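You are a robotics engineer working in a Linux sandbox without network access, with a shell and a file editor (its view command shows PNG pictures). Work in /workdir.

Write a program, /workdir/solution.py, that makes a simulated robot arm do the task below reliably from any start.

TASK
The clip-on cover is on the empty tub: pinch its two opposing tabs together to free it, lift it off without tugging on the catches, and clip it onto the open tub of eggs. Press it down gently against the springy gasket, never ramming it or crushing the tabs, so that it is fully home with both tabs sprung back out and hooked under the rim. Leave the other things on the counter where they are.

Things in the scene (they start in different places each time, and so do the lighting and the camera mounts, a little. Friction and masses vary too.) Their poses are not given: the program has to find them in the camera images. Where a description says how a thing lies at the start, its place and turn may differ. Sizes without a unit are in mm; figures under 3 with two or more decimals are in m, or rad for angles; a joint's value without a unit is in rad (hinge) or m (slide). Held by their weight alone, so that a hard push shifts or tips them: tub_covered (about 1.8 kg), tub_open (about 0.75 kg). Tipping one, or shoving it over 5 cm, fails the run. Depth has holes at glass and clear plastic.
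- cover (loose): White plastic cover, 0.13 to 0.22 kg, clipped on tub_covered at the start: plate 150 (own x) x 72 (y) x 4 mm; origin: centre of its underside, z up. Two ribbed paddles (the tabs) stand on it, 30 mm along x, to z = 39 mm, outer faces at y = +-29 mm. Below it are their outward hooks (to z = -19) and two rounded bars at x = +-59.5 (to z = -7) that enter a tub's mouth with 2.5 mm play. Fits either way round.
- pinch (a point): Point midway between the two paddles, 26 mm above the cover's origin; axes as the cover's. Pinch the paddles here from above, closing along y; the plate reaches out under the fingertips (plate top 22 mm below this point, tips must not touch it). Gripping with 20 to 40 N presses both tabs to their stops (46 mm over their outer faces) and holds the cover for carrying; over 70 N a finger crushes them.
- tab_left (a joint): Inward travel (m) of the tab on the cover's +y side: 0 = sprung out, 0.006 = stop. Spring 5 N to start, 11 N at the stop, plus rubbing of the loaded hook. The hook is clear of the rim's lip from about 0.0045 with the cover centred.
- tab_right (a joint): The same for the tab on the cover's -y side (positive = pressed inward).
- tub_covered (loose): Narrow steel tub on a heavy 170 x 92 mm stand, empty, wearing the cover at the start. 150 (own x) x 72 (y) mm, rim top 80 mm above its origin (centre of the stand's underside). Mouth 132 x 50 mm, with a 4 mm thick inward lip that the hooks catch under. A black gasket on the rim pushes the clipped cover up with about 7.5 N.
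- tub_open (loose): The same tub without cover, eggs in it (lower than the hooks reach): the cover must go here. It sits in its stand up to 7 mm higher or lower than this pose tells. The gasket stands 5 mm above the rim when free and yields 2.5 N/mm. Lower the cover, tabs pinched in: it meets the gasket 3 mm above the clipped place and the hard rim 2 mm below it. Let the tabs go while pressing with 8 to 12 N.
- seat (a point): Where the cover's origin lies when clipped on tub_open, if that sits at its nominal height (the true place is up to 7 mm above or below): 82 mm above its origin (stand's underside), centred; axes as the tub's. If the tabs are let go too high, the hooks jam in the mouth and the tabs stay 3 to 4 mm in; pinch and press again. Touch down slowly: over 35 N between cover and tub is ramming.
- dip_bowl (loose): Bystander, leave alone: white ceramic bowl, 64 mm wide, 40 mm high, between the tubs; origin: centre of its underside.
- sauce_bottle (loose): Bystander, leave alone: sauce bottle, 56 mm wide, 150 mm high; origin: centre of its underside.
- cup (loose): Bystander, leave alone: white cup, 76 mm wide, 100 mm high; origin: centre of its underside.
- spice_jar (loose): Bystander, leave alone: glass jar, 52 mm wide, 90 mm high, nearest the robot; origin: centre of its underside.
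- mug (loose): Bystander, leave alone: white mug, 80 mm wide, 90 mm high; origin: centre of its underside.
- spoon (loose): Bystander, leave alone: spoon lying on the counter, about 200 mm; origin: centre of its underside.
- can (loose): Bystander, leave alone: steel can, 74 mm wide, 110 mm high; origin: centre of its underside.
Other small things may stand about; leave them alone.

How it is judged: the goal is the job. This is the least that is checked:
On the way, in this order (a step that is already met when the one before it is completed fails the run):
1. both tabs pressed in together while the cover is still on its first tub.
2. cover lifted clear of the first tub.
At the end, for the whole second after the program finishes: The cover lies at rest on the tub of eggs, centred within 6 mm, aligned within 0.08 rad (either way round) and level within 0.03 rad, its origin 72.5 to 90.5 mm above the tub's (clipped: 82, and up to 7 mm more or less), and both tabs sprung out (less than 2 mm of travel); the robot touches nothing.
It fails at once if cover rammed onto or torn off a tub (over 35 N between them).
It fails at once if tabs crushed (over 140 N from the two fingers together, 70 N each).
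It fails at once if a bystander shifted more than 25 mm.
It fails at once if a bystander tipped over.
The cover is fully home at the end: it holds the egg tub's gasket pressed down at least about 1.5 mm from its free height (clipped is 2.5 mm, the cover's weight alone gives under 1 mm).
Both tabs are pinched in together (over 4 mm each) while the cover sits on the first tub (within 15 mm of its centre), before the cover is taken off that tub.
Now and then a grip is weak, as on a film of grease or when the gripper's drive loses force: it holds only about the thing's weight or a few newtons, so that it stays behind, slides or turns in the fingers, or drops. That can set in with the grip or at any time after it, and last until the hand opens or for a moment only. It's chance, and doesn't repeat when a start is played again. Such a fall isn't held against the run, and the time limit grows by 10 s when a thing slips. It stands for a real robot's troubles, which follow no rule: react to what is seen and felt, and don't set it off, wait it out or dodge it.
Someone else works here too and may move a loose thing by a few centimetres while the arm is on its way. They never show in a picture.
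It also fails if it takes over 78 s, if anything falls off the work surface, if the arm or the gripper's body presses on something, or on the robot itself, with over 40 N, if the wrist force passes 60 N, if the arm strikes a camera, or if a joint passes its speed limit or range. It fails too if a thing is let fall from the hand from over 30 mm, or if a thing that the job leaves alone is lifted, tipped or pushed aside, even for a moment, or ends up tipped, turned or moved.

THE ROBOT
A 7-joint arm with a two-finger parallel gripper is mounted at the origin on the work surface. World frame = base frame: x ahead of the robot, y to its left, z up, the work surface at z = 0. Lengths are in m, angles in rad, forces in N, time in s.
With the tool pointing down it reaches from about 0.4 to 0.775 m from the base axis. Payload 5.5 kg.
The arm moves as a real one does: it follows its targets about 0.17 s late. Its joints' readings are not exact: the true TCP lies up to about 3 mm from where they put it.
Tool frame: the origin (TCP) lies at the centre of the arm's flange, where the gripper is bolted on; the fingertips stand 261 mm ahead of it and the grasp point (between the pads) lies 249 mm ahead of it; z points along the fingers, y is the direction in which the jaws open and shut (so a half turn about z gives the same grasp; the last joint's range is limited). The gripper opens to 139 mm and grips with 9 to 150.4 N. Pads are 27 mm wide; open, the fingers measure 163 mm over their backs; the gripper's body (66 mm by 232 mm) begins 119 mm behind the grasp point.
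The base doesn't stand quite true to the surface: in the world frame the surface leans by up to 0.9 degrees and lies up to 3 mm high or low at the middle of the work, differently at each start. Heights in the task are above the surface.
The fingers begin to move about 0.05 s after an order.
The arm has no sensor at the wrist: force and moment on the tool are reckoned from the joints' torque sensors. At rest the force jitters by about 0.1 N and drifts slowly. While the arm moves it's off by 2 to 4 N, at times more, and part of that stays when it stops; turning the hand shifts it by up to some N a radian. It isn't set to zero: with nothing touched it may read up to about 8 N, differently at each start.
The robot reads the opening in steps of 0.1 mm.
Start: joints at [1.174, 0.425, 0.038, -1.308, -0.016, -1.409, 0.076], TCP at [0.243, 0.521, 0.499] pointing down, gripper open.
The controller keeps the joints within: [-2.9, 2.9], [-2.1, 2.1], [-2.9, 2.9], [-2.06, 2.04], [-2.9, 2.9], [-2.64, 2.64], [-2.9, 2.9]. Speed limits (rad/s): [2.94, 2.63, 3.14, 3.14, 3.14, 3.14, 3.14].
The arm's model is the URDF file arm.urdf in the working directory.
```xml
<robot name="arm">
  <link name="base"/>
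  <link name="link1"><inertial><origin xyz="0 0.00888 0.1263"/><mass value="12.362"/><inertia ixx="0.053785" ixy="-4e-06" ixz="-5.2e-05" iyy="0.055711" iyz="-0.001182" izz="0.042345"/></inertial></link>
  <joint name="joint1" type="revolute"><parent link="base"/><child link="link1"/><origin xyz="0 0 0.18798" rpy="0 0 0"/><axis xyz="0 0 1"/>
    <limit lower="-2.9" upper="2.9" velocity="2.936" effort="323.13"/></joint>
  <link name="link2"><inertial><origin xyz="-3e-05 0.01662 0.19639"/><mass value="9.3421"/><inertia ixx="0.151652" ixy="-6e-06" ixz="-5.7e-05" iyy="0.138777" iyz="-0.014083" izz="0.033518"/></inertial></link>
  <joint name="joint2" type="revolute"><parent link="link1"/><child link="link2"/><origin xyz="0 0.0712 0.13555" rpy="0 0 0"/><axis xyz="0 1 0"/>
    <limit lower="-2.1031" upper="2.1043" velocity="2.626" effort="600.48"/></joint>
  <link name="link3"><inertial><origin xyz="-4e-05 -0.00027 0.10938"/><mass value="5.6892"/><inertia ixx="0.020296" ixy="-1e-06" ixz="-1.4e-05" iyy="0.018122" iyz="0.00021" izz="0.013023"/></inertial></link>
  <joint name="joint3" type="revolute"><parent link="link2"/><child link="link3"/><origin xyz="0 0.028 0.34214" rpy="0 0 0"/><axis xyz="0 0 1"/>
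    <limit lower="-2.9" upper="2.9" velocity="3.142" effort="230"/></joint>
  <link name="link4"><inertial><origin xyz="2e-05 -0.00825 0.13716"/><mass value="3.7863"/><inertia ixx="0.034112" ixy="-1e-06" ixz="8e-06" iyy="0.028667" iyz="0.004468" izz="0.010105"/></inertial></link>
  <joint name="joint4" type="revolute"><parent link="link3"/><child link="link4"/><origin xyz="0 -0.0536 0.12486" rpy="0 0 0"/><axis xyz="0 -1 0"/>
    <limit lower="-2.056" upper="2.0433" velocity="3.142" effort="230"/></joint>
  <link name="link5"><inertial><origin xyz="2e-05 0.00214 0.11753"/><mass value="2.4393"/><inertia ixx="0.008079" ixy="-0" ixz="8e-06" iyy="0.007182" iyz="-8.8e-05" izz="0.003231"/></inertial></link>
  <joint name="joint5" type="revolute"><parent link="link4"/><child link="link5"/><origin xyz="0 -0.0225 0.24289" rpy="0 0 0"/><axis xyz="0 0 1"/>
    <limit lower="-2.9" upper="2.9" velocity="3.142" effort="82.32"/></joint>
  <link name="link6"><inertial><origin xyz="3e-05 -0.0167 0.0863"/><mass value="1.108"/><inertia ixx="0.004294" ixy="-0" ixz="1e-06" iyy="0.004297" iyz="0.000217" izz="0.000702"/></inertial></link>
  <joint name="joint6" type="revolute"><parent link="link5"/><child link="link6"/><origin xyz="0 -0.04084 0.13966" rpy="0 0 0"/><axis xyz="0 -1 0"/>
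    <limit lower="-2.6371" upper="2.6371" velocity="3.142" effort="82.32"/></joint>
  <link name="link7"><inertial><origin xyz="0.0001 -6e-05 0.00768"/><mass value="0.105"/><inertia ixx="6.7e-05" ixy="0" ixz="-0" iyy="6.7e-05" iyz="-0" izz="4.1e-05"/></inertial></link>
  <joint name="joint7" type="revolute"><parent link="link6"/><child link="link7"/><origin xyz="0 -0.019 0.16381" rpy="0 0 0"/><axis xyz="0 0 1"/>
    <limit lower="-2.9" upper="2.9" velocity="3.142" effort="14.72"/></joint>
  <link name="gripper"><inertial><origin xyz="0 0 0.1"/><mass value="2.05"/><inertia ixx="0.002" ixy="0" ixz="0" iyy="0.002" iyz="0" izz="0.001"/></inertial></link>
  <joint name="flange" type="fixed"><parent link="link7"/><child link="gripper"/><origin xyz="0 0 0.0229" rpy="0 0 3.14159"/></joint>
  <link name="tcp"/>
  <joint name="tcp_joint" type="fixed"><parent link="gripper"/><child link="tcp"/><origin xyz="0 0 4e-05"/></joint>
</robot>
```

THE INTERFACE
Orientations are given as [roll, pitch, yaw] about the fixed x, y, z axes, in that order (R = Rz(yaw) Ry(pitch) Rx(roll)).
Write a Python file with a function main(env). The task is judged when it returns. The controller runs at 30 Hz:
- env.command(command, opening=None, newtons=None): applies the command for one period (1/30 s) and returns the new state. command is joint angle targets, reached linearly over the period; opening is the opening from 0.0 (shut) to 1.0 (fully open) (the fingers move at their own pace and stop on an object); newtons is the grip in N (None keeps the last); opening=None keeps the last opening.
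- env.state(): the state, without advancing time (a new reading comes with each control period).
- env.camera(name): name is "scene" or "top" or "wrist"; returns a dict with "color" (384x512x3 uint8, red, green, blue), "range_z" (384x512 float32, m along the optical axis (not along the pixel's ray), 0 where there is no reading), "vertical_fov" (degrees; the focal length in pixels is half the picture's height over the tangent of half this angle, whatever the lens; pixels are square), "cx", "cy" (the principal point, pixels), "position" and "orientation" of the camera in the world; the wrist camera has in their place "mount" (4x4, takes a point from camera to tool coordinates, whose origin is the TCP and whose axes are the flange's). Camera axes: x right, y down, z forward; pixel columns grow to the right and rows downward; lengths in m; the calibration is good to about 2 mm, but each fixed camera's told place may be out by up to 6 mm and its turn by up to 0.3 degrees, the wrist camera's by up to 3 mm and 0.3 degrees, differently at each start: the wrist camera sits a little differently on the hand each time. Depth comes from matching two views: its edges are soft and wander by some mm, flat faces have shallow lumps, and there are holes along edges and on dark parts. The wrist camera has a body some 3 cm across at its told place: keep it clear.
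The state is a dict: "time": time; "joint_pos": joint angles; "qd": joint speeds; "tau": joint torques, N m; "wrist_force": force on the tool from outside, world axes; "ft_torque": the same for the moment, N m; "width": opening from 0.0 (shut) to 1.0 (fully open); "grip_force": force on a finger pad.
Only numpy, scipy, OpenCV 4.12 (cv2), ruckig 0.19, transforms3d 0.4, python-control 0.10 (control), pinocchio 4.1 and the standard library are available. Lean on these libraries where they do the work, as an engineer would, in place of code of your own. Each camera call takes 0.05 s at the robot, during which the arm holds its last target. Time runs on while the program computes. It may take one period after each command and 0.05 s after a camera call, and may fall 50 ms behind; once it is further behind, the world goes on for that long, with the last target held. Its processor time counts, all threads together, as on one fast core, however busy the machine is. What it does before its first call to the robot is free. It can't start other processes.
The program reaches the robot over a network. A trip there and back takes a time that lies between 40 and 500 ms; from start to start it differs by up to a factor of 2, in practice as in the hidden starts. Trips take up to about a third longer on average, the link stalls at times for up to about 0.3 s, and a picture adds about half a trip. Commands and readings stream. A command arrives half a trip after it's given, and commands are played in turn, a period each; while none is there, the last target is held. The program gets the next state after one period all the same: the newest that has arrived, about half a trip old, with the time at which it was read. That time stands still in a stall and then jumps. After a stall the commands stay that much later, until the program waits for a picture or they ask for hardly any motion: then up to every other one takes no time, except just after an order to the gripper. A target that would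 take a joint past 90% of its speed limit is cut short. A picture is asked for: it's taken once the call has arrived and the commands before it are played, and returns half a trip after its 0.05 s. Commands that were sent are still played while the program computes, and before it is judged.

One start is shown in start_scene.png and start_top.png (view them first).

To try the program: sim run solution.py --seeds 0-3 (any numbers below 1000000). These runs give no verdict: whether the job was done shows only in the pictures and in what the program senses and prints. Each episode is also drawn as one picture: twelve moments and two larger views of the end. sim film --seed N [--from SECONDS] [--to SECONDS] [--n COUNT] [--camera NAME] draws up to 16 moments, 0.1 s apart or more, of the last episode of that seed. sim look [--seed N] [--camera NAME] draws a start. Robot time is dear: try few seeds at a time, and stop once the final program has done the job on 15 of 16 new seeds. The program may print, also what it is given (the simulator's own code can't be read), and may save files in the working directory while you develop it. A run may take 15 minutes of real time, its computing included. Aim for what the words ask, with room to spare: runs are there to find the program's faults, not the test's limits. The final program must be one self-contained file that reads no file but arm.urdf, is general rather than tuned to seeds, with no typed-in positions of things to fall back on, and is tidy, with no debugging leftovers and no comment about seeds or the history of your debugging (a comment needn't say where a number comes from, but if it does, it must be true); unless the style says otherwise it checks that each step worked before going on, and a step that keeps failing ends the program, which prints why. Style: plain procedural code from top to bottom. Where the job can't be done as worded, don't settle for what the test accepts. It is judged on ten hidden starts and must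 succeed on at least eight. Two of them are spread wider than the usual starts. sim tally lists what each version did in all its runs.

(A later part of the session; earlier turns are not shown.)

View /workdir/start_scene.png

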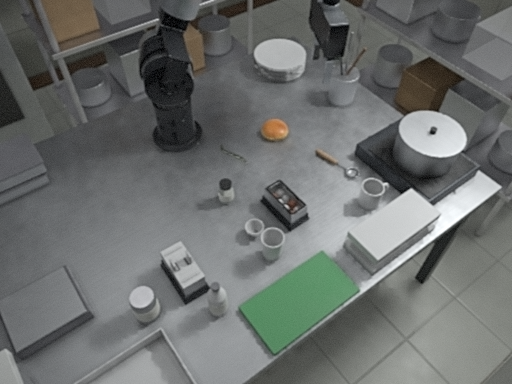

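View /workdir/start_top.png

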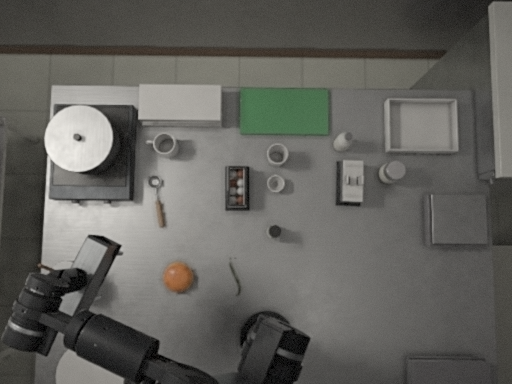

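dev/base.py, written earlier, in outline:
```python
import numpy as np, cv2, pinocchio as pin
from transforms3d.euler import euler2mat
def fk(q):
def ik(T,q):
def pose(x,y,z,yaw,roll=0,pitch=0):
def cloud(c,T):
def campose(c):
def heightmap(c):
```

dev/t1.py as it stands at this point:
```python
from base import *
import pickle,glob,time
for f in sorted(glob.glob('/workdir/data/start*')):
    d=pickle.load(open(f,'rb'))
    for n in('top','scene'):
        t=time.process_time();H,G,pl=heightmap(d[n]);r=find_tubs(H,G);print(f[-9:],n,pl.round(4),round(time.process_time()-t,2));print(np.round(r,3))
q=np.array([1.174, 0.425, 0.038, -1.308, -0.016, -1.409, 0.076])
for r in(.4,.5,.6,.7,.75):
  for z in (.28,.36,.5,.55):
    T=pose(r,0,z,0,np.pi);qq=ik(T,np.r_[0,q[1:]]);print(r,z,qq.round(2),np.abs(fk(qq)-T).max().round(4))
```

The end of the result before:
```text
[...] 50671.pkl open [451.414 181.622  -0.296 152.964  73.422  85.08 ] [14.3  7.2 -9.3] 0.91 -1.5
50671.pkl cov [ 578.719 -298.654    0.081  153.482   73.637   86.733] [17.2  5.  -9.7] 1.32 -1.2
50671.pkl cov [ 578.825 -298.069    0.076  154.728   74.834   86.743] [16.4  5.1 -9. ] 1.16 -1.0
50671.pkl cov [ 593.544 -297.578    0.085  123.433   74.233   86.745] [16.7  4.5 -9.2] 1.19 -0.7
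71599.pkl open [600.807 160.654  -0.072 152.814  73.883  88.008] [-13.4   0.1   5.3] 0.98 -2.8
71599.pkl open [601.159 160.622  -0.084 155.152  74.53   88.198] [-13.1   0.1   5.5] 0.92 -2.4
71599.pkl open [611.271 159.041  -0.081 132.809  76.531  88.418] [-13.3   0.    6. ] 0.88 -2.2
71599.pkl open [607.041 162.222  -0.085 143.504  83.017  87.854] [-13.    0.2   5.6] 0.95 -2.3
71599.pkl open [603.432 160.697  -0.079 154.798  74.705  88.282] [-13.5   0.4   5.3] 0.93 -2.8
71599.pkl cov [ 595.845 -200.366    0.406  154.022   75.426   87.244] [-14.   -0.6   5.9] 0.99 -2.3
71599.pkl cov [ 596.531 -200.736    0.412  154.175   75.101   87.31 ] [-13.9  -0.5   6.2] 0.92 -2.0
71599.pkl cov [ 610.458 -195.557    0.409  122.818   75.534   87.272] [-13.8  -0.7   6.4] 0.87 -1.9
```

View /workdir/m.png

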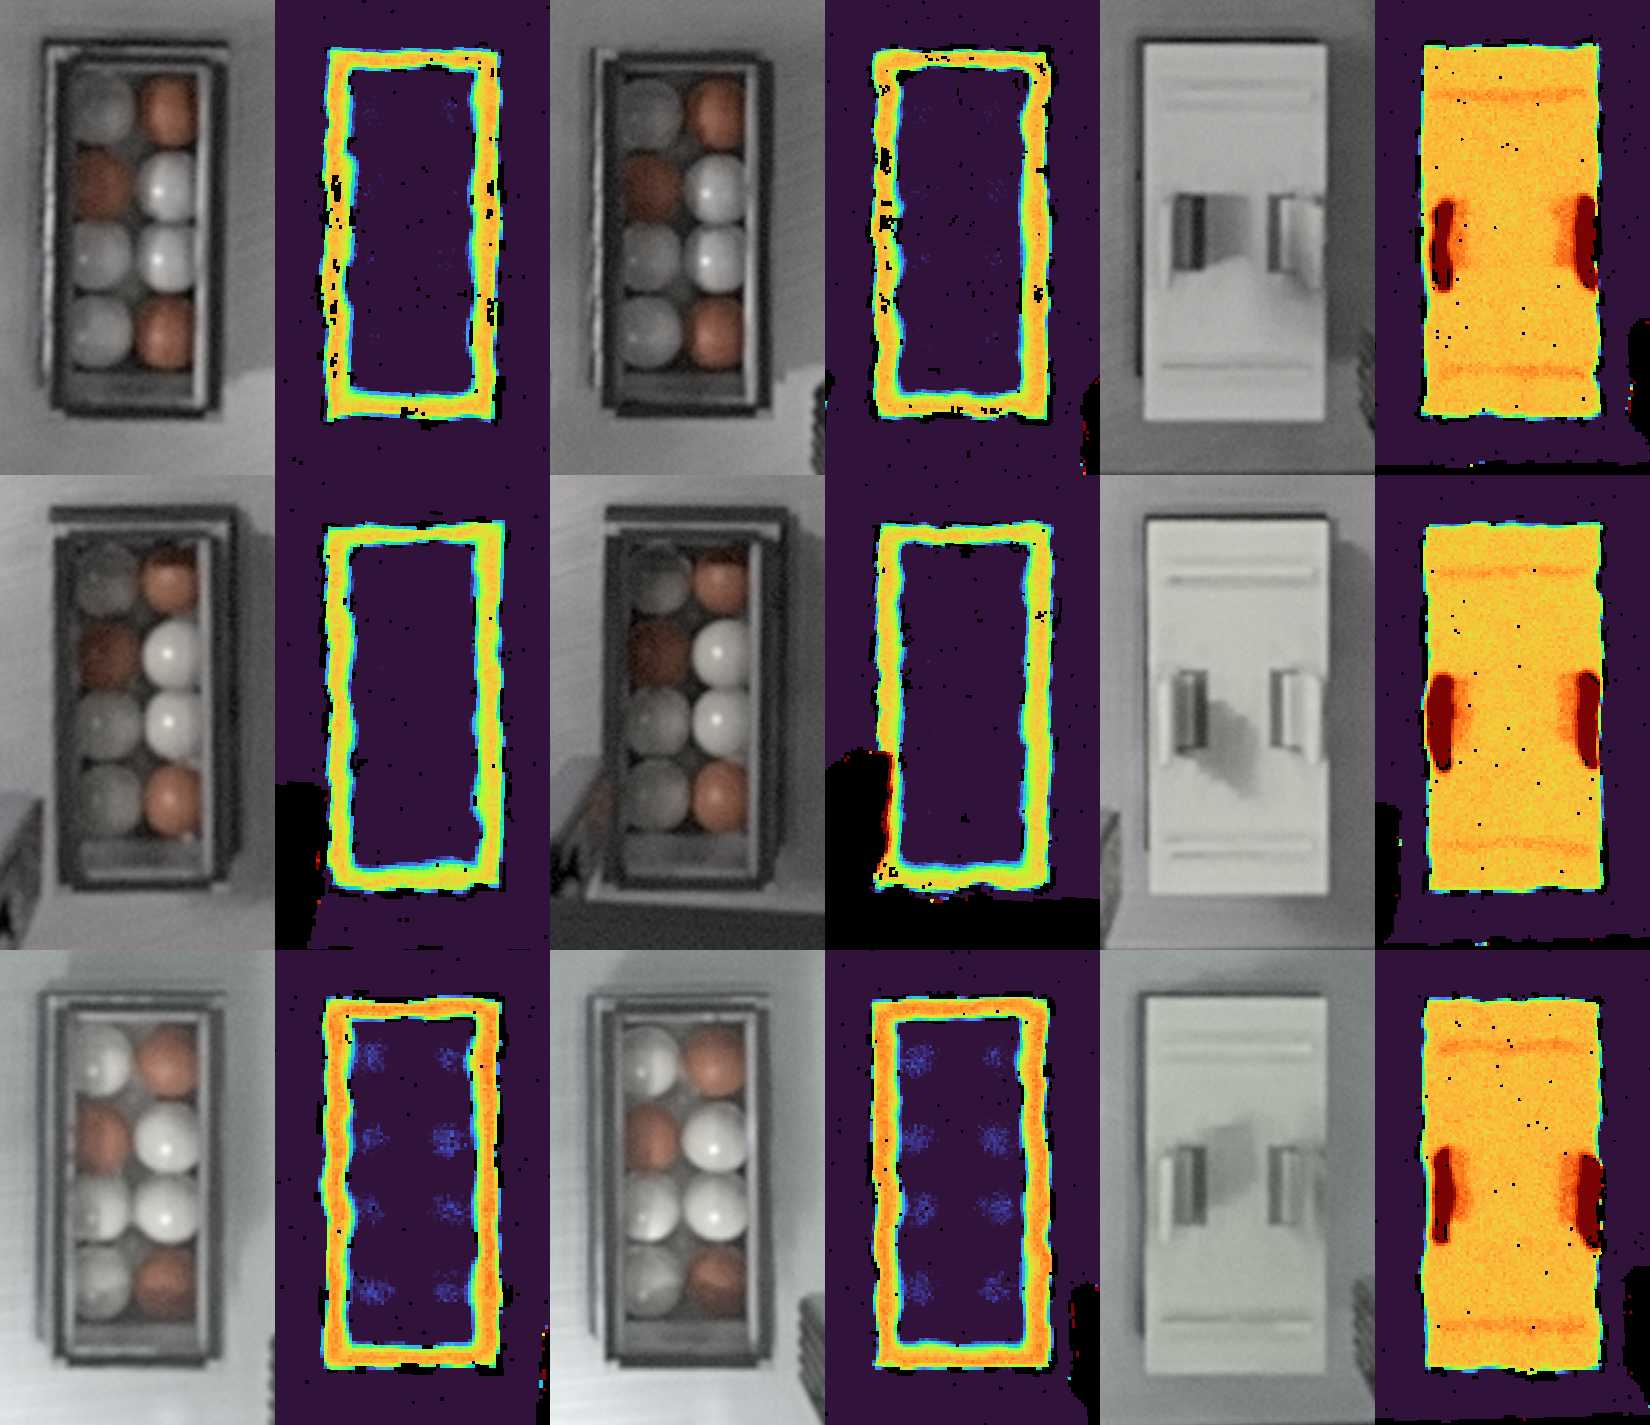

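```bash
cd /workdir/dev; python3 -c "import matplotlib" ; cat > t3.py <<'E'
from base import *
import pickle,glob
np.set_printoptions(suppress=True,linewidth=250)
def plot(curves,lo,hi,W=300,H=170):
    im=np.full((H,W,3),255,np.uint8)
    for x in range(0,W,W//6): cv2.line(im,(x,0),(x,H),(200,200,200))
    for cu,c in zip(curves,[(0,0,255),(255,0,0),(0,160,0),(0,0,0)]):
        cv2.polylines(im,[np.int32(np.c_[np.linspace(0,W,len(cu)),H-(np.nan_to_num(cu)-lo)/(hi-lo)*H])],False,c,1,cv2.LINE_AA)
    return im
rows=[]
for f in sorted(glob.glob('../data/ex1*')):
    d=pickle.load(open(f,'rb')); row=[]
    for i in (0,4,6):
        nm,c,s,q=d['shots'][i]
        T=fk(s['joint_pos']);Tc=T@c['mount'];P=cloud(c,Tc);ok=(c['range_z']>0)&(P[...,2]<.14)
        t=d['r'][nm=='open']; pl=d['pl']
        A=np.dstack([P[...,:2],np.ones((384,512))]);h=P[...,2]-A@pl
        for tol in(.012,.005,.003):
            k=ok&(abs(h)<tol);pl=np.linalg.lstsq(A[k],P[k][:,2],rcond=None)[0];h=P[...,2]-A@pl
        near=ok&(np.hypot(P[...,0]-t[0],P[...,1]-t[1])<.11)&(h>.072)&(h<.1)
        n,lab,st,_=cv2.connectedComponentsWithStats(cv2.dilate(np.uint8(near),np.ones((3,3))));near&=lab==1+st[1:,4].argmax()
        (x,y),(w,l),a=cv2.minAreaRect(np.float32(P[near][:,:2]));a=np.radians(a+(90 if w<l else 0));a=(a+np.pi/2)%np.pi-np.pi/2
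        z=np.percentile(h[near],70);B=pose(x,y,z+pl@[x,y,1],a);M=np.linalg.inv(Tc)@B;ff=192/np.tan(np.radians(c['vertical_fov'])/2)
        G=[];Hh=[];off=np.linspace(-.02,.01,121)
        for ax,sg in((1,1),(1,-1),(0,1),(0,-1)):
            al=np.linspace(-1,1,40)*(.06 if ax else .02);o,al=np.meshgrid(off,al)
            L=np.dstack([al,sg*(.036+o),0*o] if ax else [sg*(.075+o),al,0*o])@M[:3,:3].T+M[:3,3]
            u,v=np.float32(L[...,0]/L[...,2]*ff+c['cx']),np.float32(L[...,1]/L[...,2]*ff+c['cy'])
            G.append(np.median(cv2.remap(np.float32(c['color'].mean(2)),u,v,cv2.INTER_CUBIC),0))
            Hh.append(np.nanmedian(cv2.remap(np.float32(np.where(ok,h-z,np.nan)),u,v,cv2.INTER_NEAREST),0))
        row+=[plot(G,0,230,H=250),plot(Hh,-.02,.003,H=250)]
    rows.append(np.hstack(row))
cv2.imwrite('../m.png',np.vstack(rows))
E
python3 t3.py 2>/dev/null
```

View /workdir/m.png

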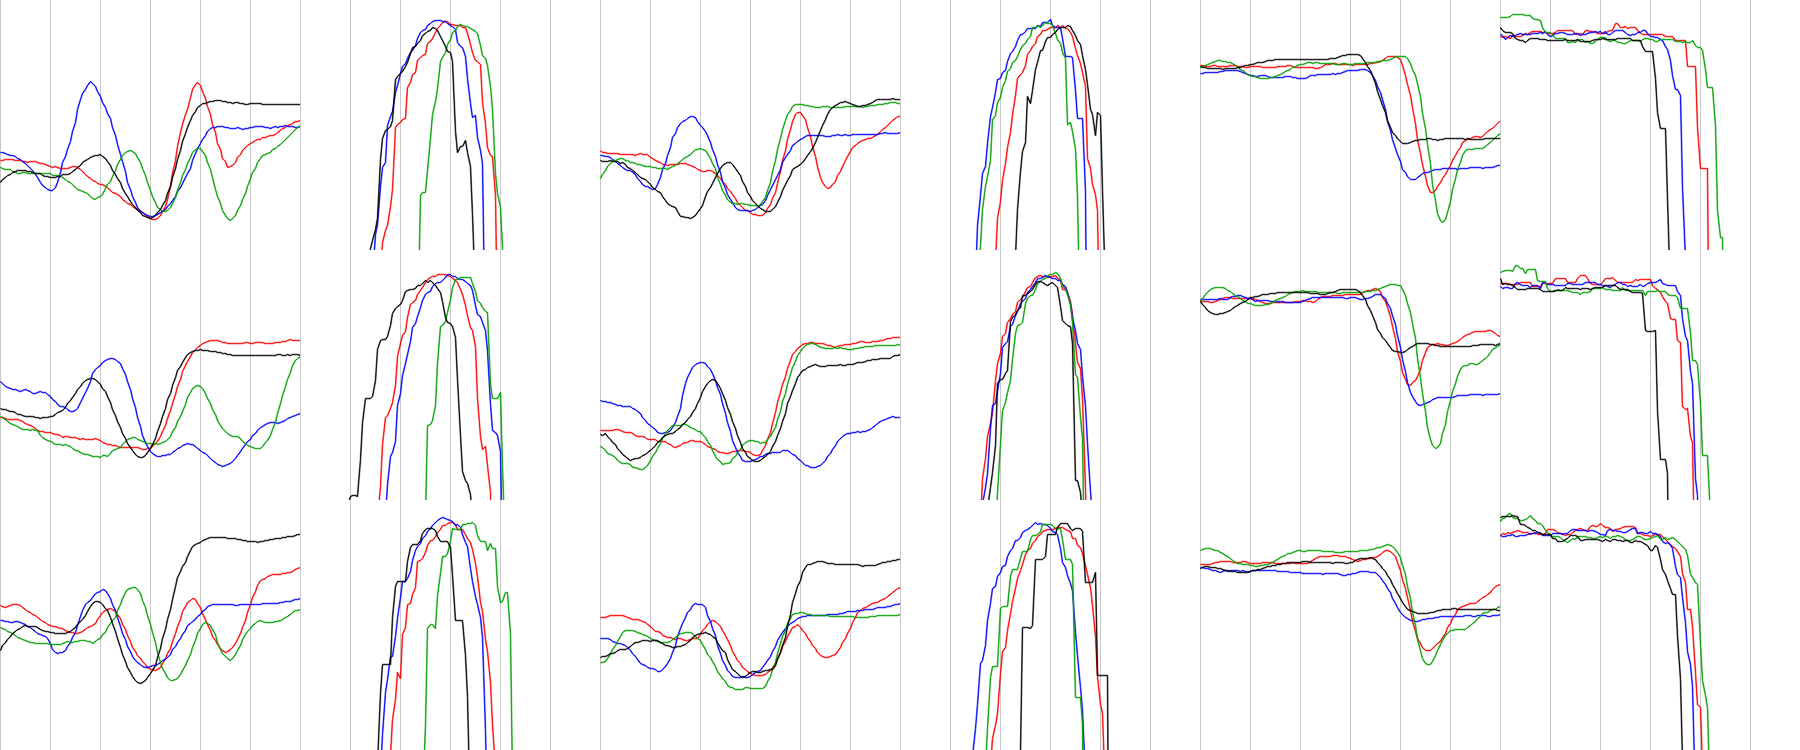

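```bash
cd /workdir/dev; cat > p1.py <<'E'
"""Move the clip-on cover from the empty tub to the tub of eggs.

The top camera finds both tubs roughly and the wrist camera measures them closely. The cover is
pinched by its paddles, carried over, lowered into the mouth in small force-checked steps, pressed
on the gasket and let go. A step that goes wrong leads to a fresh look at the cover and a new grip.

Poses are 4x4 matrices in the world frame. Units are m, rad, N and s.
"""
import cv2
import numpy as np
import pinocchio as pin
import ruckig
from scipy.optimize import least_squares
from transforms3d.euler import euler2mat

# Robot
PERIOD = 1 / 30
FULL_OPENING = 0.139
GRASP_REACH = 0.249         # flange to the middle of the pads
MODEL = pin.buildModelFromUrdf("arm.urdf")
DATA = MODEL.createData()
TCP = MODEL.getFrameId("tcp")
IK_JOINTS = [0, 1, 3, 4, 5, 6]      # joint 3 stays put, which keeps the elbow up

# Cover and tub
HALF_SIZE = np.array([0.075, 0.036])        # outline of plate and tub
PLATE_THICKNESS = 0.004
PINCH_HEIGHT = 0.026
HOOK_DEPTH = 0.019
PINCHED_WIDTH = 0.046
GASKET_HALF_SIZE = np.array([0.070, 0.031])  # the gasket's centre line
GASKET_WIDTH = 0.005
GASKET_HEIGHT = 0.005
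GASKET_RATE = 2500.0
GASKET_ABOVE_SEAT = 0.003

# Height map of the counter
MAP_CELL = 0.004
MAP_CORNER = np.array([0.2, -0.7])
MAP_SHAPE = (170, 350)


# ---------------------------------------------------------------- geometry

def pose(x=0.0, y=0.0, z=0.0, yaw=0.0, roll=0.0):
    T = np.eye(4)
    T[:3, :3] = euler2mat(roll, 0.0, yaw)
    T[:3, 3] = x, y, z
    return T


def frame_on_plane(origin, normal, x_hint):
    """Pose with z along the normal and x as near to x_hint as that allows."""
    y = np.cross(normal, x_hint)
    y /= np.linalg.norm(y)
    T = np.eye(4)
    T[:3] = np.column_stack([np.cross(y, normal), y, normal, origin])
    return T


def to_world(T, points):
    return points @ T[:3, :3].T + T[:3, 3]


def to_local(T, points):
    return (points - T[:3, 3]) @ T[:3, :3]


def relative(A, B):
    """Pose B as seen from pose A."""
    return np.linalg.inv(A) @ B


def yaw_of(T):
    return np.arctan2(T[1, 0], T[0, 0])


def tilt_of(T):
    return np.arccos(np.clip(T[2, 2], -1, 1))


def facing_out(T):
    """Cover and tubs are the same either way round: take the way whose x points away from the base."""
    return T if T[:2, 0] @ T[:2, 3] >= 0 else T @ pose(yaw=np.pi)


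def fit_plane(points, start, tolerances):
    """Refit the xy plane of `start` to the points near it, with a shrinking tolerance."""
    T = start
    for tolerance in tolerances:
        near = points[np.abs(to_local(T, points)[:, 2]) < tolerance]
        if len(near) < 100:
            return None
        middle = near.mean(axis=0)
        normal = np.linalg.eigh(np.cov(near.T))[1][:, 0]
        normal *= np.sign(normal[2])
        T = frame_on_plane(T[:3, 3] + normal * ((middle - T[:3, 3]) @ normal), normal, T[:3, 0])
    return T


def forward_kinematics(q):
    pin.framesForwardKinematics(MODEL, DATA, q)
    return DATA.oMf[TCP].homogeneous.copy()


def inverse_kinematics(T, q):
    """Joint angles near q that put the hand at T, or None if it is out of reach."""
    q = q.copy()
    for _ in range(50):
        now = forward_kinematics(q)
        error = np.r_[T[:3, 3] - now[:3, 3], pin.log3(T[:3, :3] @ now[:3, :3].T)]
        if np.abs(error).max() < 1e-6:
            inside = (q > MODEL.lowerPositionLimit + 0.015) & (q < MODEL.upperPositionLimit - 0.015)
            return q if inside.all() else None
        J = pin.computeFrameJacobian(MODEL, DATA, q, TCP, pin.LOCAL_WORLD_ALIGNED)[:, IK_JOINTS]
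        step = J.T @ np.linalg.solve(J @ J.T + 1e-6 * np.eye(6), error)
        q[IK_JOINTS] += step * min(1.0, 0.3 / np.abs(step).max())
    return None


# ---------------------------------------------------------------- vision

def make_view(picture, camera_pose):
    """A picture with its world point for every pixel (NaN where there is no depth)."""
    depth = np.where(picture["range_z"] > 0, picture["range_z"], np.nan)
    focal = depth.shape[0] / 2 / np.tan(np.radians(picture["vertical_fov"]) / 2)
    centre = np.array([picture["cx"], picture["cy"]])
    v, u = np.indices(depth.shape)
    points = np.dstack([(u - centre[0]) / focal * depth, (v - centre[1]) / focal * depth, depth])
    return {"pose": camera_pose, "focal": focal, "centre": centre,
            "points": to_world(camera_pose, points).astype(np.float32),
            "grey": cv2.cvtColor(picture["color"], cv2.COLOR_RGB2GRAY).astype(np.float32)}


def sample(view, layer, T, points):
    """The view's "points" or "grey" at the pixels where a 2D array of points of frame T appears."""
    seen = to_world(relative(view["pose"], T), points)
    pixels = (seen[..., :2] / seen[..., 2:] * view["focal"] + view["centre"]).astype(np.float32)
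    mode = cv2.INTER_CUBIC if layer == "grey" else cv2.INTER_NEAREST
    return cv2.remap(view[layer], pixels, None, mode, borderValue=(np.nan,) * 3)


def flat_grid(xs, ys):
    x, y = np.meshgrid(xs, ys, indexing="ij")
    return np.dstack([x, y, np.zeros_like(x)])


def fit_counter(view, start, tolerances):
    points = view["points"][::4, ::4].reshape(-1, 3)
    return fit_plane(points.astype(float), start, tolerances)


def height_map(view, T, corner, shape, cell):
    """Greatest height over frame T in each cell of a grid (NaN where nothing was seen)."""
    points = to_local(T, view["points"].reshape(-1, 3))
    index = (points[:, :2] - corner) / cell + 0.5
    inside = ((index >= 0) & (index < shape)).all(axis=1)
    heights = np.full(shape, np.nan, np.float32)
    np.fmax.at(heights, tuple(index[inside].astype(int).T), points[inside, 2].astype(np.float32))
    return heights


def match_outline(evidence, cell, yaws, template):
    """Best score and its yaw, for each cell, of template(|x|, |y|) laid over the evidence."""
    reach = int(0.115 / cell)
    a, b = np.mgrid[-reach:reach + 1, -reach:reach + 1] * cell
    scores = []
    for yaw in yaws:
        kernel = template(np.abs(a * np.cos(yaw) + b * np.sin(yaw)), np.abs(b * np.cos(yaw) - a * np.sin(yaw)))
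        scores.append(cv2.filter2D(evidence, -1, kernel.astype(np.float32), borderType=cv2.BORDER_CONSTANT))
    return np.max(scores, axis=0), yaws[np.argmax(scores, axis=0)]


def outside_by(x, y, half_size):
    return np.maximum(x - half_size[0], y - half_size[1])


def block_template(x, y):
    distance = outside_by(x, y, HALF_SIZE)
    body, border = distance < 0, (distance > 0.008) & (distance < 0.024)
    return (body / body.sum() - border / border.sum()) / 2


def rim_template(x, y):
    distance = np.abs(outside_by(x, y, GASKET_HALF_SIZE))
    rim, border = distance < 0.004, (distance > 0.008) & (distance < 0.016)
    return (rim / rim.sum() - border / border.sum()) / 2


def find_tubs(heights, counter):
    """Rough poses on the counter of the covered tub and the egg tub, or None."""
    evidence = np.nan_to_num(np.clip((heights - 0.03) / 0.01, -1, 1))
    score, yaw = match_outline(evidence, MAP_CELL, np.radians(np.arange(-90, 90, 5)), block_template)
    covered, open_tubs = [], []
    for _ in range(6):
        i, j = np.unravel_index(score.argmax(), score.shape)
        tub = facing_out(counter @ pose(*(MAP_CORNER + MAP_CELL * np.array([i, j])), yaw=yaw[i, j]))
        middle = np.nanmedian(heights[max(i - 5, 0):i + 6, max(j - 5, 0):j + 6])
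        if score[i, j] > 0.55 and 0.35 < np.hypot(*tub[:2, 3]) < 0.82 and middle < 0.104:
            (covered if middle > 0.073 else open_tubs).append(tub)
        cv2.circle(score, (int(j), int(i)), 22, -1, -1)
    return (covered[0], open_tubs[0]) if covered and open_tubs else None


def outline_stations(half_size):
    """Points along the straight parts of a rectangle, and their outward normals."""
    points, normals = [], []
    for across, along in ((0, 1), (1, 0)):
        for sign in (1, -1):
            for place in np.arange(0.008 - half_size[along], half_size[along] - 0.0079, 0.002):
                normal = sign * np.eye(3)[across]
                points.append(normal * half_size[across] + np.eye(3)[along] * place)
                normals.append(normal)
    return np.array(points), np.array(normals)


def cross_sections(points, normals, offsets):
    return points[:, None] + normals[:, None] * offsets[:, None]


def section_heights(view, T, points, normals, offsets):
    return to_local(T, sample(view, "points", T, cross_sections(points, normals, offsets)))[..., 2]


def brightness_edges(view, T, points, normals, sign):
    """Offset and strength of the steepest rise (sign 1) or fall (-1) in brightness near each point."""
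    offsets = np.linspace(-0.0024, 0.0024, 25)
    grey = sample(view, "grey", T, cross_sections(points, normals, offsets))
    slope = sign * cv2.Sobel(cv2.GaussianBlur(np.nan_to_num(grey), (5, 3), 0), -1, 1, 0, ksize=1) / 0.4
    peak = slope.argmax(axis=1)
    crest = np.maximum(slope - 0.7 * slope.max(axis=1, keepdims=True), 0) + 1e-9
    found = (peak > 2) & (peak < len(offsets) - 3) & np.isfinite(grey).all(axis=1)
    return crest @ offsets / crest.sum(axis=1), np.clip(slope.max(axis=1) / 10 - 0.4, 0, 1.5) * found


def faces_camera(view, T, points, normals):
    return ((to_local(T, view["pose"][:3, 3]) - points) * normals).sum(axis=1) > 0


def shift_to_edges(T, edges, scatter):
    """Shift and turn T in its plane to explain edges, a list of (points, normals, offsets, weights)."""
    points, normals, offsets, weights = (np.concatenate(part) for part in zip(*edges))
    A = np.c_[normals[:, :2], np.cross(points, normals)[:, 2]]
    fit = least_squares(lambda p: weights * (A @ p - offsets) / scatter, np.zeros(3),
                        loss="soft_l1", x_scale=[1e-3, 1e-3, 1e-2])
    return T @ pose(fit.x[0], fit.x[1], yaw=fit.x[2])


def enough_outline(normals):
    """True if an end and both long sides are among the stations."""
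    return min((normals[:, 0] != 0).sum(), (normals[:, 1] > 0).sum(), (normals[:, 1] < 0).sum()) >= 8


def fit_cover(view, guess):
    """Pose of the cover from a guess good to about a centimetre, or None if it is not there."""
    top = guess @ pose(z=PLATE_THICKNESS)
    grid = flat_grid(np.arange(-0.068, 0.0681, 0.001), np.arange(-0.029, 0.0291, 0.001))
    x, y = np.abs(grid[..., 0]), np.abs(grid[..., 1])
    bare_plate = ((x > 0.024) | (y < 0.008)) & (np.abs(x - 0.054) > 0.006)
    points, normals = outline_stations(HALF_SIZE)
    offsets = np.arange(-0.016, 0.0161, 0.0005)
    for tolerances in ((0.025, 0.008, 0.003), (0.003, 0.0015), (0.0015,)):
        top = fit_plane(sample(view, "points", top, grid)[bare_plate].astype(float), top, tolerances)
        if top is None:
            return None
        heights = section_heights(view, top, points, normals, offsets)
        last_on = np.where(np.abs(heights) < 0.003, offsets, -1).max(axis=1)
        first_off = np.where((heights < -0.003) & (offsets > last_on[:, None]), offsets, 1).min(axis=1)
        hidden = ((heights > 0.005) & (np.abs(offsets - last_on[:, None]) < 0.005)).any(axis=1)
        seen = (first_off - last_on < 0.006) & ~hidden
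        if not enough_outline(normals[seen]):
            return None
        depth_edges = (points[seen], normals[seen], (last_on + first_off)[seen] / 2, np.full(seen.sum(), 0.25))
        before, top = top, shift_to_edges(top, [depth_edges], 0.0003)
    if np.median(np.abs(depth_edges[2])) > 0.003:
        return None
    points, normals = points[seen], normals[seen]
    points[faces_camera(view, top, points, normals), 2] = -PLATE_THICKNESS / 2
    colour_edges = (points, normals, *brightness_edges(view, before, points, normals, -1))
    DBG.append((relative(top,shift_to_edges(before, [depth_edges, colour_edges], 0.0003)),seen.sum(),colour_edges,depth_edges))
    return shift_to_edges(before, [depth_edges, colour_edges], 0.0003) @ pose(z=-PLATE_THICKNESS)


def paddles_stand_up(view, cover):
    """True if something as tall as the paddles stands on the plate; the hooks are far shorter."""
    points = to_local(cover, view["points"].reshape(-1, 3))
    x, y, z = np.abs(points[:, 0]), np.abs(points[:, 1]), points[:, 2]
    return ((x < 0.018) & (y > 0.015) & (y < 0.034) & (z > 0.029) & (z < 0.045)).sum() > 10


def find_cover(view, counter):
    """Search the whole picture for a smooth patch of the plate's size, however it lies."""
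    points = to_local(counter, view["points"]).astype(np.float32)
    known = np.isfinite(points[..., 2])
    heights = cv2.medianBlur(np.where(known, points[..., 2], -1).astype(np.float32), 5)
    step = cv2.morphologyEx(heights, cv2.MORPH_GRADIENT, np.ones((3, 3)))
    smooth = (step < 0.004) & (heights > 0.005) & (heights < 0.16)
    count, labels, stats, _ = cv2.connectedComponentsWithStats(smooth.astype(np.uint8), connectivity=4)
    for label in range(1, count):
        if stats[label, cv2.CC_STAT_AREA] < 1000:
            continue
        patch = view["points"][(labels == label) & known].astype(float)
        top = fit_plane(patch, pose(*patch.mean(axis=0)), (1.0, 0.008, 0.003))
        if top is None:
            continue
        flat = to_local(top, patch)
        centre, size, angle = cv2.minAreaRect(flat[np.abs(flat[:, 2]) < 0.003, :2].astype(np.float32))
        if not (0.11 < max(size) < 0.165 and 0.052 < min(size) < 0.085):
            continue
        yaw = np.radians(angle if size[0] > size[1] else angle + 90)
        for slack in np.array([0, 0.5, -0.5]) * (2 * HALF_SIZE[0] - max(size)):
            cover = fit_cover(view, facing_out(top @ pose(*centre, -PLATE_THICKNESS, yaw) @ pose(x=slack)))
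            if cover is not None and paddles_stand_up(view, cover):
                return cover
    return None


def find_seat(view, counter, guess):
    """Pose the cover has when clipped on the open tub near `guess`, or None if no rim is there."""
    base = frame_on_plane(to_world(counter, to_local(counter, guess[:3, 3]) * [1, 1, 0]),
                          counter[:3, 2], guess[:3, 0])
    cell, corner = 0.002, np.array([-0.16, -0.13])
    heights = height_map(view, base, corner, (161, 131), cell)
    evidence = ((heights > 0.070) & (heights < 0.100)).astype(np.float32) - (heights < 0.070)
    score, yaw = match_outline(evidence, cell, np.arange(-0.4, 0.41, 0.04), rim_template)
    i, j = np.unravel_index(score.argmax(), score.shape)
    if score[i, j] < 0.15:
        return None
    top = base @ pose(*(corner + cell * np.array([i, j])), 0.085, yaw[i, j])

    points, normals = outline_stations(GASKET_HALF_SIZE)
    offsets = np.arange(-0.011, 0.0111, 0.0005)
    for _ in range(3):
        heights = section_heights(view, top, points, normals, offsets)
        crest = np.nan_to_num(heights, nan=-1).max(axis=1)
        seen = (np.abs(crest) < 0.012) & (np.isfinite(heights).mean(axis=1) > 0.5)
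        if not enough_outline(normals[seen]):
            return None
        rise = np.median(crest[seen])
        ridge = (np.isnan(heights) & (np.abs(offsets) < 0.002)) | (heights > rise - 0.003)
        seen &= ridge.sum(axis=1) > 4
        middle = ridge[seen] @ offsets / ridge[seen].sum(axis=1)
        depth_edges = (points[seen], normals[seen], middle, np.full(seen.sum(), 0.3))
        before = top
        top = shift_to_edges(top, [depth_edges], 0.0003) @ pose(z=rise)
    if np.median(np.abs(middle)) > 0.002:
        return None
    edges = [depth_edges]
    for side in (1, -1):
        flank = points[seen] + side * normals[seen] * GASKET_WIDTH / 2
        flank[faces_camera(view, before, flank, side * normals[seen]), 2] = -GASKET_HEIGHT
        edges.append((flank, normals[seen], *brightness_edges(view, before, flank, normals[seen], side)))
    DBG.append((relative(top,shift_to_edges(before, edges, 0.0003)),seen.sum(),edges[1],edges[2],edges[0],score[i,j]))
    return shift_to_edges(before, edges, 0.0003) @ pose(z=-GASKET_ABOVE_SEAT)
DBG=[]
E
cat > t4.py <<'E'
import os;os.chdir('/workdir')
from p1 import *
import pickle,glob,time
np.set_printoptions(suppress=True,linewidth=250,precision=2)
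def sh(T): return None if T is None else np.r_[T[:3,3]*1e3,yaw_of(T)*1e3,T[:2,2]*1e3]
def sides(e):
    p,n,o,w=e;return np.array([np.average(o[k],weights=w[k]+1e-9)*1e3 if w[k].sum()>3 else np.nan for k in (n[:,1]>0,n[:,1]<0,n[:,0]>0,n[:,0]<0)])
for f in sorted(glob.glob('data/start*')):
    d=pickle.load(open(f,'rb'));c=d['top'];T=pose(*c['position']);T[:3,:3]=euler2mat(*c['orientation'])
    t=time.process_time();v=make_view(c,T);C=fit_counter(v,pose(),(.03,.015,.008,.008));H=height_map(v,C,MAP_CORNER,MAP_SHAPE,MAP_CELL);r=find_tubs(H,C);print(f,sh(r[0]),sh(r[1]),time.process_time()-t)
for f in sorted(glob.glob('data/ex1*')):
    d=pickle.load(open(f,'rb'));print(f)
    for nm,c,s,q in d['shots']:
        t=time.process_time()
        v=make_view(c,fk:=forward_kinematics(s['joint_pos'])@c['mount']);C=fit_counter(v,pose(),(.015,.005,.002))
        g=d['r'][1];T=find_seat(v,C,pose(g[0],g[1],0,g[2])) if nm=='open' else find_cover(v,C)
        if T is None: print(nm,None);continue
        D=DBG[-1];print(nm,sh(T),'col-depth',sh(D[0])[[0,1,3]],D[1],*[sides(e) for e in D[2:5]],np.array(D[5:]),round(time.process_time()-t,2))
E
python3 t4.py
```

```text
data/start_43386.pkl [ 480.09  184.09   -6.97 -436.35   -5.76  -12.19] [ 456.1  -283.88  -12.81 -436.35   -5.76  -12.19] 0.49016865
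data/start_50671.pkl [ 580.16 -304.     -4.16   87.27  -17.11   -0.43] [ 460.18  156.     -6.02 -349.12  -17.11   -0.43] 0.4432176109999999
data/start_51236.pkl [ 527.99  263.97    5.21 -436.33   -1.58   -6.58] [ 607.99 -252.02    1.95   87.26   -1.58   -6.58] 0.458094902
data/start_54469.pkl [ 560.1  -207.86  -14.56 -174.56   -4.28  -12.47] [ 512.09  116.12  -10.73 -349.07   -4.28  -12.47] 0.45833229699999967
data/start_71599.pkl [ 595.99 -191.99   -3.43  436.37    9.32   -3.18] [595.99 172.01  -2.28 -87.24   9.32  -3.18] 0.4537570790000003
data/start_82273.pkl [ 560.01  120.      1.06 -349.09    7.52    2.11] [ 604.01 -316.      1.65 -261.82    7.52    2.11] 0.4576699940000002
data/ex1_43386.pkl
open [ 452.75 -282.56   77.55 -396.6    -1.62   -8.21] col-depth [-1.06 -0.66 -2.1 ] 172 [-0.54  1.43 -1.04  1.36] [-0.01  0.63  0.5   1.65] [-0.86 -0.75 -0.44 -0.6 ] [0.71] 0.29
open [ 470.12 -291.17   78.41 -399.     -1.91   -7.8 ] col-depth [-0.52 -0.44 -1.16] 174 [-0.2   0.83 -0.16  1.33] [-0.46  0.58  0.5   1.43] [-0.6  -0.48 -0.64 -0.7 ] [0.67] 0.28
open [ 470.58 -291.49   78.87 -397.71   -1.94   -7.66] col-depth [ 0.13 -0.21 -3.96] 150 [ 0.13  1.06 -0.43   nan] [-0.09  0.25  0.47   nan] [-0.5  -0.47 -0.08   nan] [0.64] 0.29
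open [ 471.17 -291.9    78.78 -395.11   -2.58   -7.83] col-depth [-0.01 -1.3   4.34] 133 [-1.2   1.32 -0.99   nan] [-0.78  1.33  0.44   nan] [-0.67 -0.56  0.08   nan] [0.58] 0.31
open [ 470.25 -291.37   78.26 -401.91   -1.76   -8.22] col-depth [ 0.76 -0.36  0.98] 174 [-0.11  0.62  0.98 -0.38] [-0.14  0.57  1.53  1.01] [-0.39 -0.45 -0.03  0.03] [0.77] 0.29
cov [ 471.16  176.51   80.77 -361.92   -2.18   -9.19] col-depth [-0.28  0.24 -5.57] 159 [0.76 0.8  0.28 0.93] [-2.33 -2.41 -2.44 -2.7 ] [] 0.14
cov [ 471.18  176.21   81.09 -363.2    -2.63   -9.55] col-depth [-0.28  0.36 -7.61] 156 [0.68 0.3  0.17 0.91] [-1.83 -1.91 -2.12 -1.97] [] 0.14
cov [ 471.68  176.19   81.49 -366.68   -1.16   -6.49] col-depth [ 1.56  0.   -1.72] 100 [0.27 0.38 1.46  nan] [-1.61 -1.79 -0.09   nan] [] 0.11
data/ex1_50671.pkl
open [ 451.29  181.07   81.52 -300.52  -14.15   -7.13] col-depth [-1.29 -0.34  3.84] 159 [ 0.14 -0.65 -1.45  1.09] [-0.75  0.62 -0.16  1.78] [-0.83 -0.6  -0.76 -0.86] [0.71] 0.27
open [ 451.33  181.13   82.   -299.98  -14.4    -7.03] col-depth [-0.44 -0.07  3.44] 128 [ 0.41 -0.66 -0.52   nan] [-0.89  0.23  0.67   nan] [-0.71 -0.45  0.01   nan] [0.67] 0.26
open [ 451.52  180.99   82.26 -300.85  -14.61   -7.1 ] col-depth [-1.3  -0.19  6.01] 90 [ 0.31 -0.12 -1.34   nan] [-1.58  0.22  0.43   nan] [-0.77 -0.32  0.04   nan] [0.44] 0.31
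open [ 452.15  180.4    82.22 -296.5   -14.53   -7.15] col-depth [-1.44 -1.14 -2.67] 117 [-1.1   1.46 -1.73   nan] [-1.18  1.17 -0.24   nan] [-0.65 -0.97  0.     nan] [0.51] 0.29
open [ 450.71  181.76   81.79 -301.96  -14.25   -7.28] col-depth [-0.78  0.19 -4.14] 174 [ 0.4  -0.69  0.46  0.8 ] [-0.74 -0.11 -0.93  1.41] [-0.71 -0.75 -0.46 -0.45] [0.71] 0.28
cov None
cov [ 580.83 -298.13   81.17   78.73  -13.58   -6.93] col-depth [-0.16  0.16 -3.39] 155 [ 0.12 -0.09 -0.09  0.23] [-2.45 -2.16 -2.96 -2.97] [] 0.03
cov [ 581.21 -298.67   81.25   80.03  -14.81   -3.89] col-depth [ 1.6  -0.38  8.57] 100 [-0.26 -0.02  1.55   nan] [-1.99 -2.35 -0.11   nan] [] 0.14
data/ex1_71599.pkl
open [602.38 160.59  83.47 -77.54  12.58   0.16] col-depth [-0.63 -0.37 -3.1 ] 174 [-0.41  0.87 -0.67  0.89] [0.14 0.42 0.85 1.73] [-0.72 -0.64 -0.56 -0.4 ] [0.7] 0.27
open [602.5  160.91  83.86 -75.04  12.92   0.02] col-depth [-0.9  -0.43 -4.78] 174 [-0.36  0.84 -0.84  1.2 ] [-0.15  0.44  0.42  1.55] [-0.35 -0.4   0.05  0.03] [0.7] 0.27
open [603.36 160.69  84.46 -75.97  12.72   0.02] col-depth [-0.21  0.02 -8.21] 119 [-0.07  0.8  -0.8    nan] [0.08 0.18 0.15  nan] [-0.42 -0.54 -0.05   nan] [0.57] 0.27
open [604.72 160.36  84.01 -78.41  11.96  -0.08] col-depth [ 0.48 -1.42  3.67] 121 [-1.24  1.55  0.68   nan] [-0.91  1.46  0.46   nan] [-0.56 -0.34 -0.12   nan] [0.54] 0.25
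open [603.19 161.25  83.64 -75.3   13.63  -0.37] col-depth [ 0.69 -0.44  6.6 ] 174 [-0.4   0.82  1.18  0.27] [-0.33  0.54  0.69 -0.49] [-0.64 -0.53  0.18  0.18] [0.75] 0.25
cov [ 597.15 -199.69   80.19  408.45   13.76   -3.66] col-depth [-0.26  0.17 -4.52] 156 [0.58 0.06 0.06 0.92] [-2.16 -2.32 -2.66 -2.42] [] 0.11
cov [ 597.15 -199.56   80.66  408.76   12.57    1.5 ] col-depth [ 0.04  0.23 -4.77] 157 [ 0.39 -0.05  0.27  0.32] [-1.97 -2.14 -1.77 -2.35] [] 0.13
cov [ 597.54 -199.82   80.96  411.9    14.3     0.68] col-depth [ 1.55  0.85 -7.94] 102 [ 0.89 -0.6   1.51   nan] [-1.43 -1.9  -0.06   nan] [] 0.18
```

```bash
cd /workdir/dev; python3 - <<'E'
s=open('p1.py').read()
s=s.replace("np.array([0.070, 0.031])","np.array([0.0705, 0.0312])")
s=s.replace("GASKET_ABOVE_SEAT = 0.003\n","""GASKET_ABOVE_SEAT = 0.003

# Soft depth edges make the plate and the rim look this much smaller on every side
PLATE_DEPTH_SHRINK = 0.0022
RIM_DEPTH_SHRINK = 0.0008
""")
s=s.replace("""        depth_edges = (points[seen], normals[seen], (last_on + first_off)[seen] / 2, np.full(seen.sum(), 0.25))
""","""        edge = (last_on + first_off)[seen] / 2 + PLATE_DEPTH_SHRINK
        depth_edges = (points[seen], normals[seen], edge, np.full(seen.sum(), 0.25))
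""").replace("np.median(np.abs(depth_edges[2])) > 0.003","np.median(np.abs(edge)) > 0.0025")
s=s.replace("/ ridge[seen].sum(axis=1)\n","/ ridge[seen].sum(axis=1) + RIM_DEPTH_SHRINK\n")
open('p1.py','w').write(s)
E
python3 t4.py | grep -v start
```

```text
data/ex1_43386.pkl
open [ 452.8  -282.63   77.59 -397.24   -1.62   -8.21] col-depth [-0.99 -0.66 -3.96] 172 [-0.68  1.36 -1.51  1.06] [-0.15  0.37 -0.1   1.56] [-0.22 -0.26 -0.24 -0.14] [0.71] 0.25
open [ 469.91 -291.1    78.41 -398.65   -1.91   -7.8 ] col-depth [-0.72 -0.42 -2.11] 173 [-0.39  0.64 -0.66  0.91] [-0.6   0.37  0.02  1.25] [-0.05  0.08 -0.29 -0.23] [0.68] 0.27
open [ 470.23 -291.36   78.87 -397.73   -1.94   -7.66] col-depth [-0.62 -0.19 -3.85] 149 [-0.    0.84 -1.16   nan] [-0.21  0.   -0.33   nan] [ 0.09  0.04 -0.02   nan] [0.63] 0.25
open [ 470.84 -291.83   78.76 -394.6    -2.58   -7.83] col-depth [-0.61 -1.14 -2.12] 132 [-1.28  0.98 -1.56   nan] [-0.9   1.16 -0.33   nan] [ 0.03 -0.12  0.06   nan] [0.57] 0.25
open [ 469.97 -291.26   78.29 -401.1    -1.76   -8.22] col-depth [ 0.46 -0.38  0.98] 174 [-0.37  0.56  0.47  0.09] [-0.43  0.41  1.1   0.5 ] [0.13 0.28 0.28 0.31] [0.77] 0.27
cov [ 471.23  176.44   80.77 -361.09   -2.29   -9.6 ] col-depth [-0.25  0.13 -3.95] 159 [0.73 0.81 0.21 0.97] [-0.22 -0.22 -0.29 -0.52] [] 0.11
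cov [ 471.2   176.24   81.1  -363.02   -2.63  -10.08] col-depth [-0.15  0.32 -4.16] 160 [0.66 0.31 0.34 0.74] [0.35 0.34 0.29 0.15] [] 0.11
cov [ 471.84  176.11   81.48 -366.8    -1.82   -6.49] col-depth [-0.56 -0.06 -0.89] 102 [ 0.29  0.34 -0.55   nan] [0.5  0.34 0.1   nan] [] 0.11
data/ex1_50671.pkl
open [ 451.42  181.08   81.53 -301.81  -14.15   -7.13] col-depth [-1.17 -0.12 -1.48] 158 [ 0.06 -0.9  -1.71  0.68] [-0.68  0.23 -0.58  1.65] [-0.16 -0.16 -0.44 -0.48] [0.7] 0.25
open [ 450.93  181.32   81.95 -301.24  -14.4    -7.03] col-depth [-1.18  0.24 -2.51] 128 [ 0.31 -0.83 -1.37   nan] [-1.   -0.18 -0.17   nan] [-0.07 -0.04 -0.07   nan] [0.66] 0.24
open [ 451.55  181.09   82.3  -302.07  -14.61   -7.1 ] col-depth [-1.6   0.37 -6.1 ] 91 [ 0.08 -0.61 -1.79   nan] [  nan -0.26 -0.49   nan] [ 0.03 -0.01  0.03   nan] [0.44] 0.24
open [ 453.02  180.2    82.23 -298.58  -14.53   -7.15] col-depth [-0.79 -1.38  2.58] 117 [-1.43  1.48   nan   nan] [-1.18  1.05 -0.97   nan] [-0.27 -0.41 -0.02   nan] [0.51] 0.25
open [ 450.97  181.67   81.76 -302.73  -14.25   -7.28] col-depth [-0.54  0.12 -2.88] 173 [ 0.15 -0.79 -0.02  0.31] [-0.97 -0.24 -1.31  1.05] [-0.09 -0.11 -0.18 -0.14] [0.71] 0.24
cov [ 580.59 -298.13   80.87   77.65  -14.38   -2.91] col-depth [-0.09  0.55  5.62] 158 [ 0.74 -0.35  0.14  0.42] [-0.81 -0.68 -0.9  -0.93] [] 0.11
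cov [ 580.84 -298.14   81.17   78.71  -13.4    -7.12] col-depth [-0.09  0.28 -3.7 ] 155 [ 0.3  -0.28 -0.03  0.17] [-0.03 -0.12 -0.77 -0.86] [] 0.1
cov [ 581.37 -298.66   81.26   80.36  -14.64   -4.93] col-depth [-0.42 -0.44  6.85] 103 [-0.47  0.18 -0.45   nan] [-0.02  0.03 -0.03   nan] [] 0.11
data/ex1_71599.pkl
open [602.36 160.59  83.41 -77.94  12.58   0.16] col-depth [-0.64 -0.34 -4.21] 174 [-0.56  0.68 -1.06  0.32] [-0.03  0.17  0.45  1.52] [-0.06 -0.09 -0.04 -0.18] [0.7] 0.26
open [602.62 160.89  84.01 -75.12  12.92   0.02] col-depth [-0.8  -0.44 -4.25] 174 [-0.59  0.66 -1.27  0.64] [-0.36  0.24 -0.04  1.22] [0.13 0.21 0.37 0.22] [0.7] 0.26
open [602.97 160.63  84.48 -74.57  12.72   0.02] col-depth [-0.99 -0.28 -0.93] 120 [-0.41  0.69 -1.54   nan] [-0.25  0.01 -0.66   nan] [0.02 0.08 0.04  nan] [0.57] 0.25
open [604.29 160.35  84.01 -76.75  11.96  -0.08] col-depth [-0.3  -1.25  0.57] 126 [-1.24  1.24  0.27   nan] [-0.93  1.03 -0.36   nan] [ 0.21 -0.07 -0.1    nan] [0.54] 0.26
open [602.99 161.22  83.65 -74.46  13.63  -0.37] col-depth [ 0.49 -0.47  5.82] 173 [-0.57  0.69  0.66 -0.21] [-0.49  0.32  0.22 -0.95] [-0.07  0.    0.48  0.52] [0.74] 0.25
cov [ 597.16 -199.69   80.18  408.53   13.56   -3.19] col-depth [-0.16  0.24 -5.28] 156 [0.61 0.03 0.14 0.87] [-0.02 -0.15 -0.25 -0.28] [] 0.11
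cov [ 597.18 -199.54   80.67  408.98   12.61    1.58] col-depth [-0.3   0.18 -5.78] 157 [ 0.36 -0.02 -0.11  0.7 ] [0.21 0.09 0.11 0.21] [] 0.13
cov [ 597.73 -199.75   80.94  410.69   14.34    0.85] col-depth [-0.47  0.69 -3.54] 103 [ 0.74 -0.46 -0.54   nan] [ 0.41  0.41 -0.02   nan] [] 0.16
```

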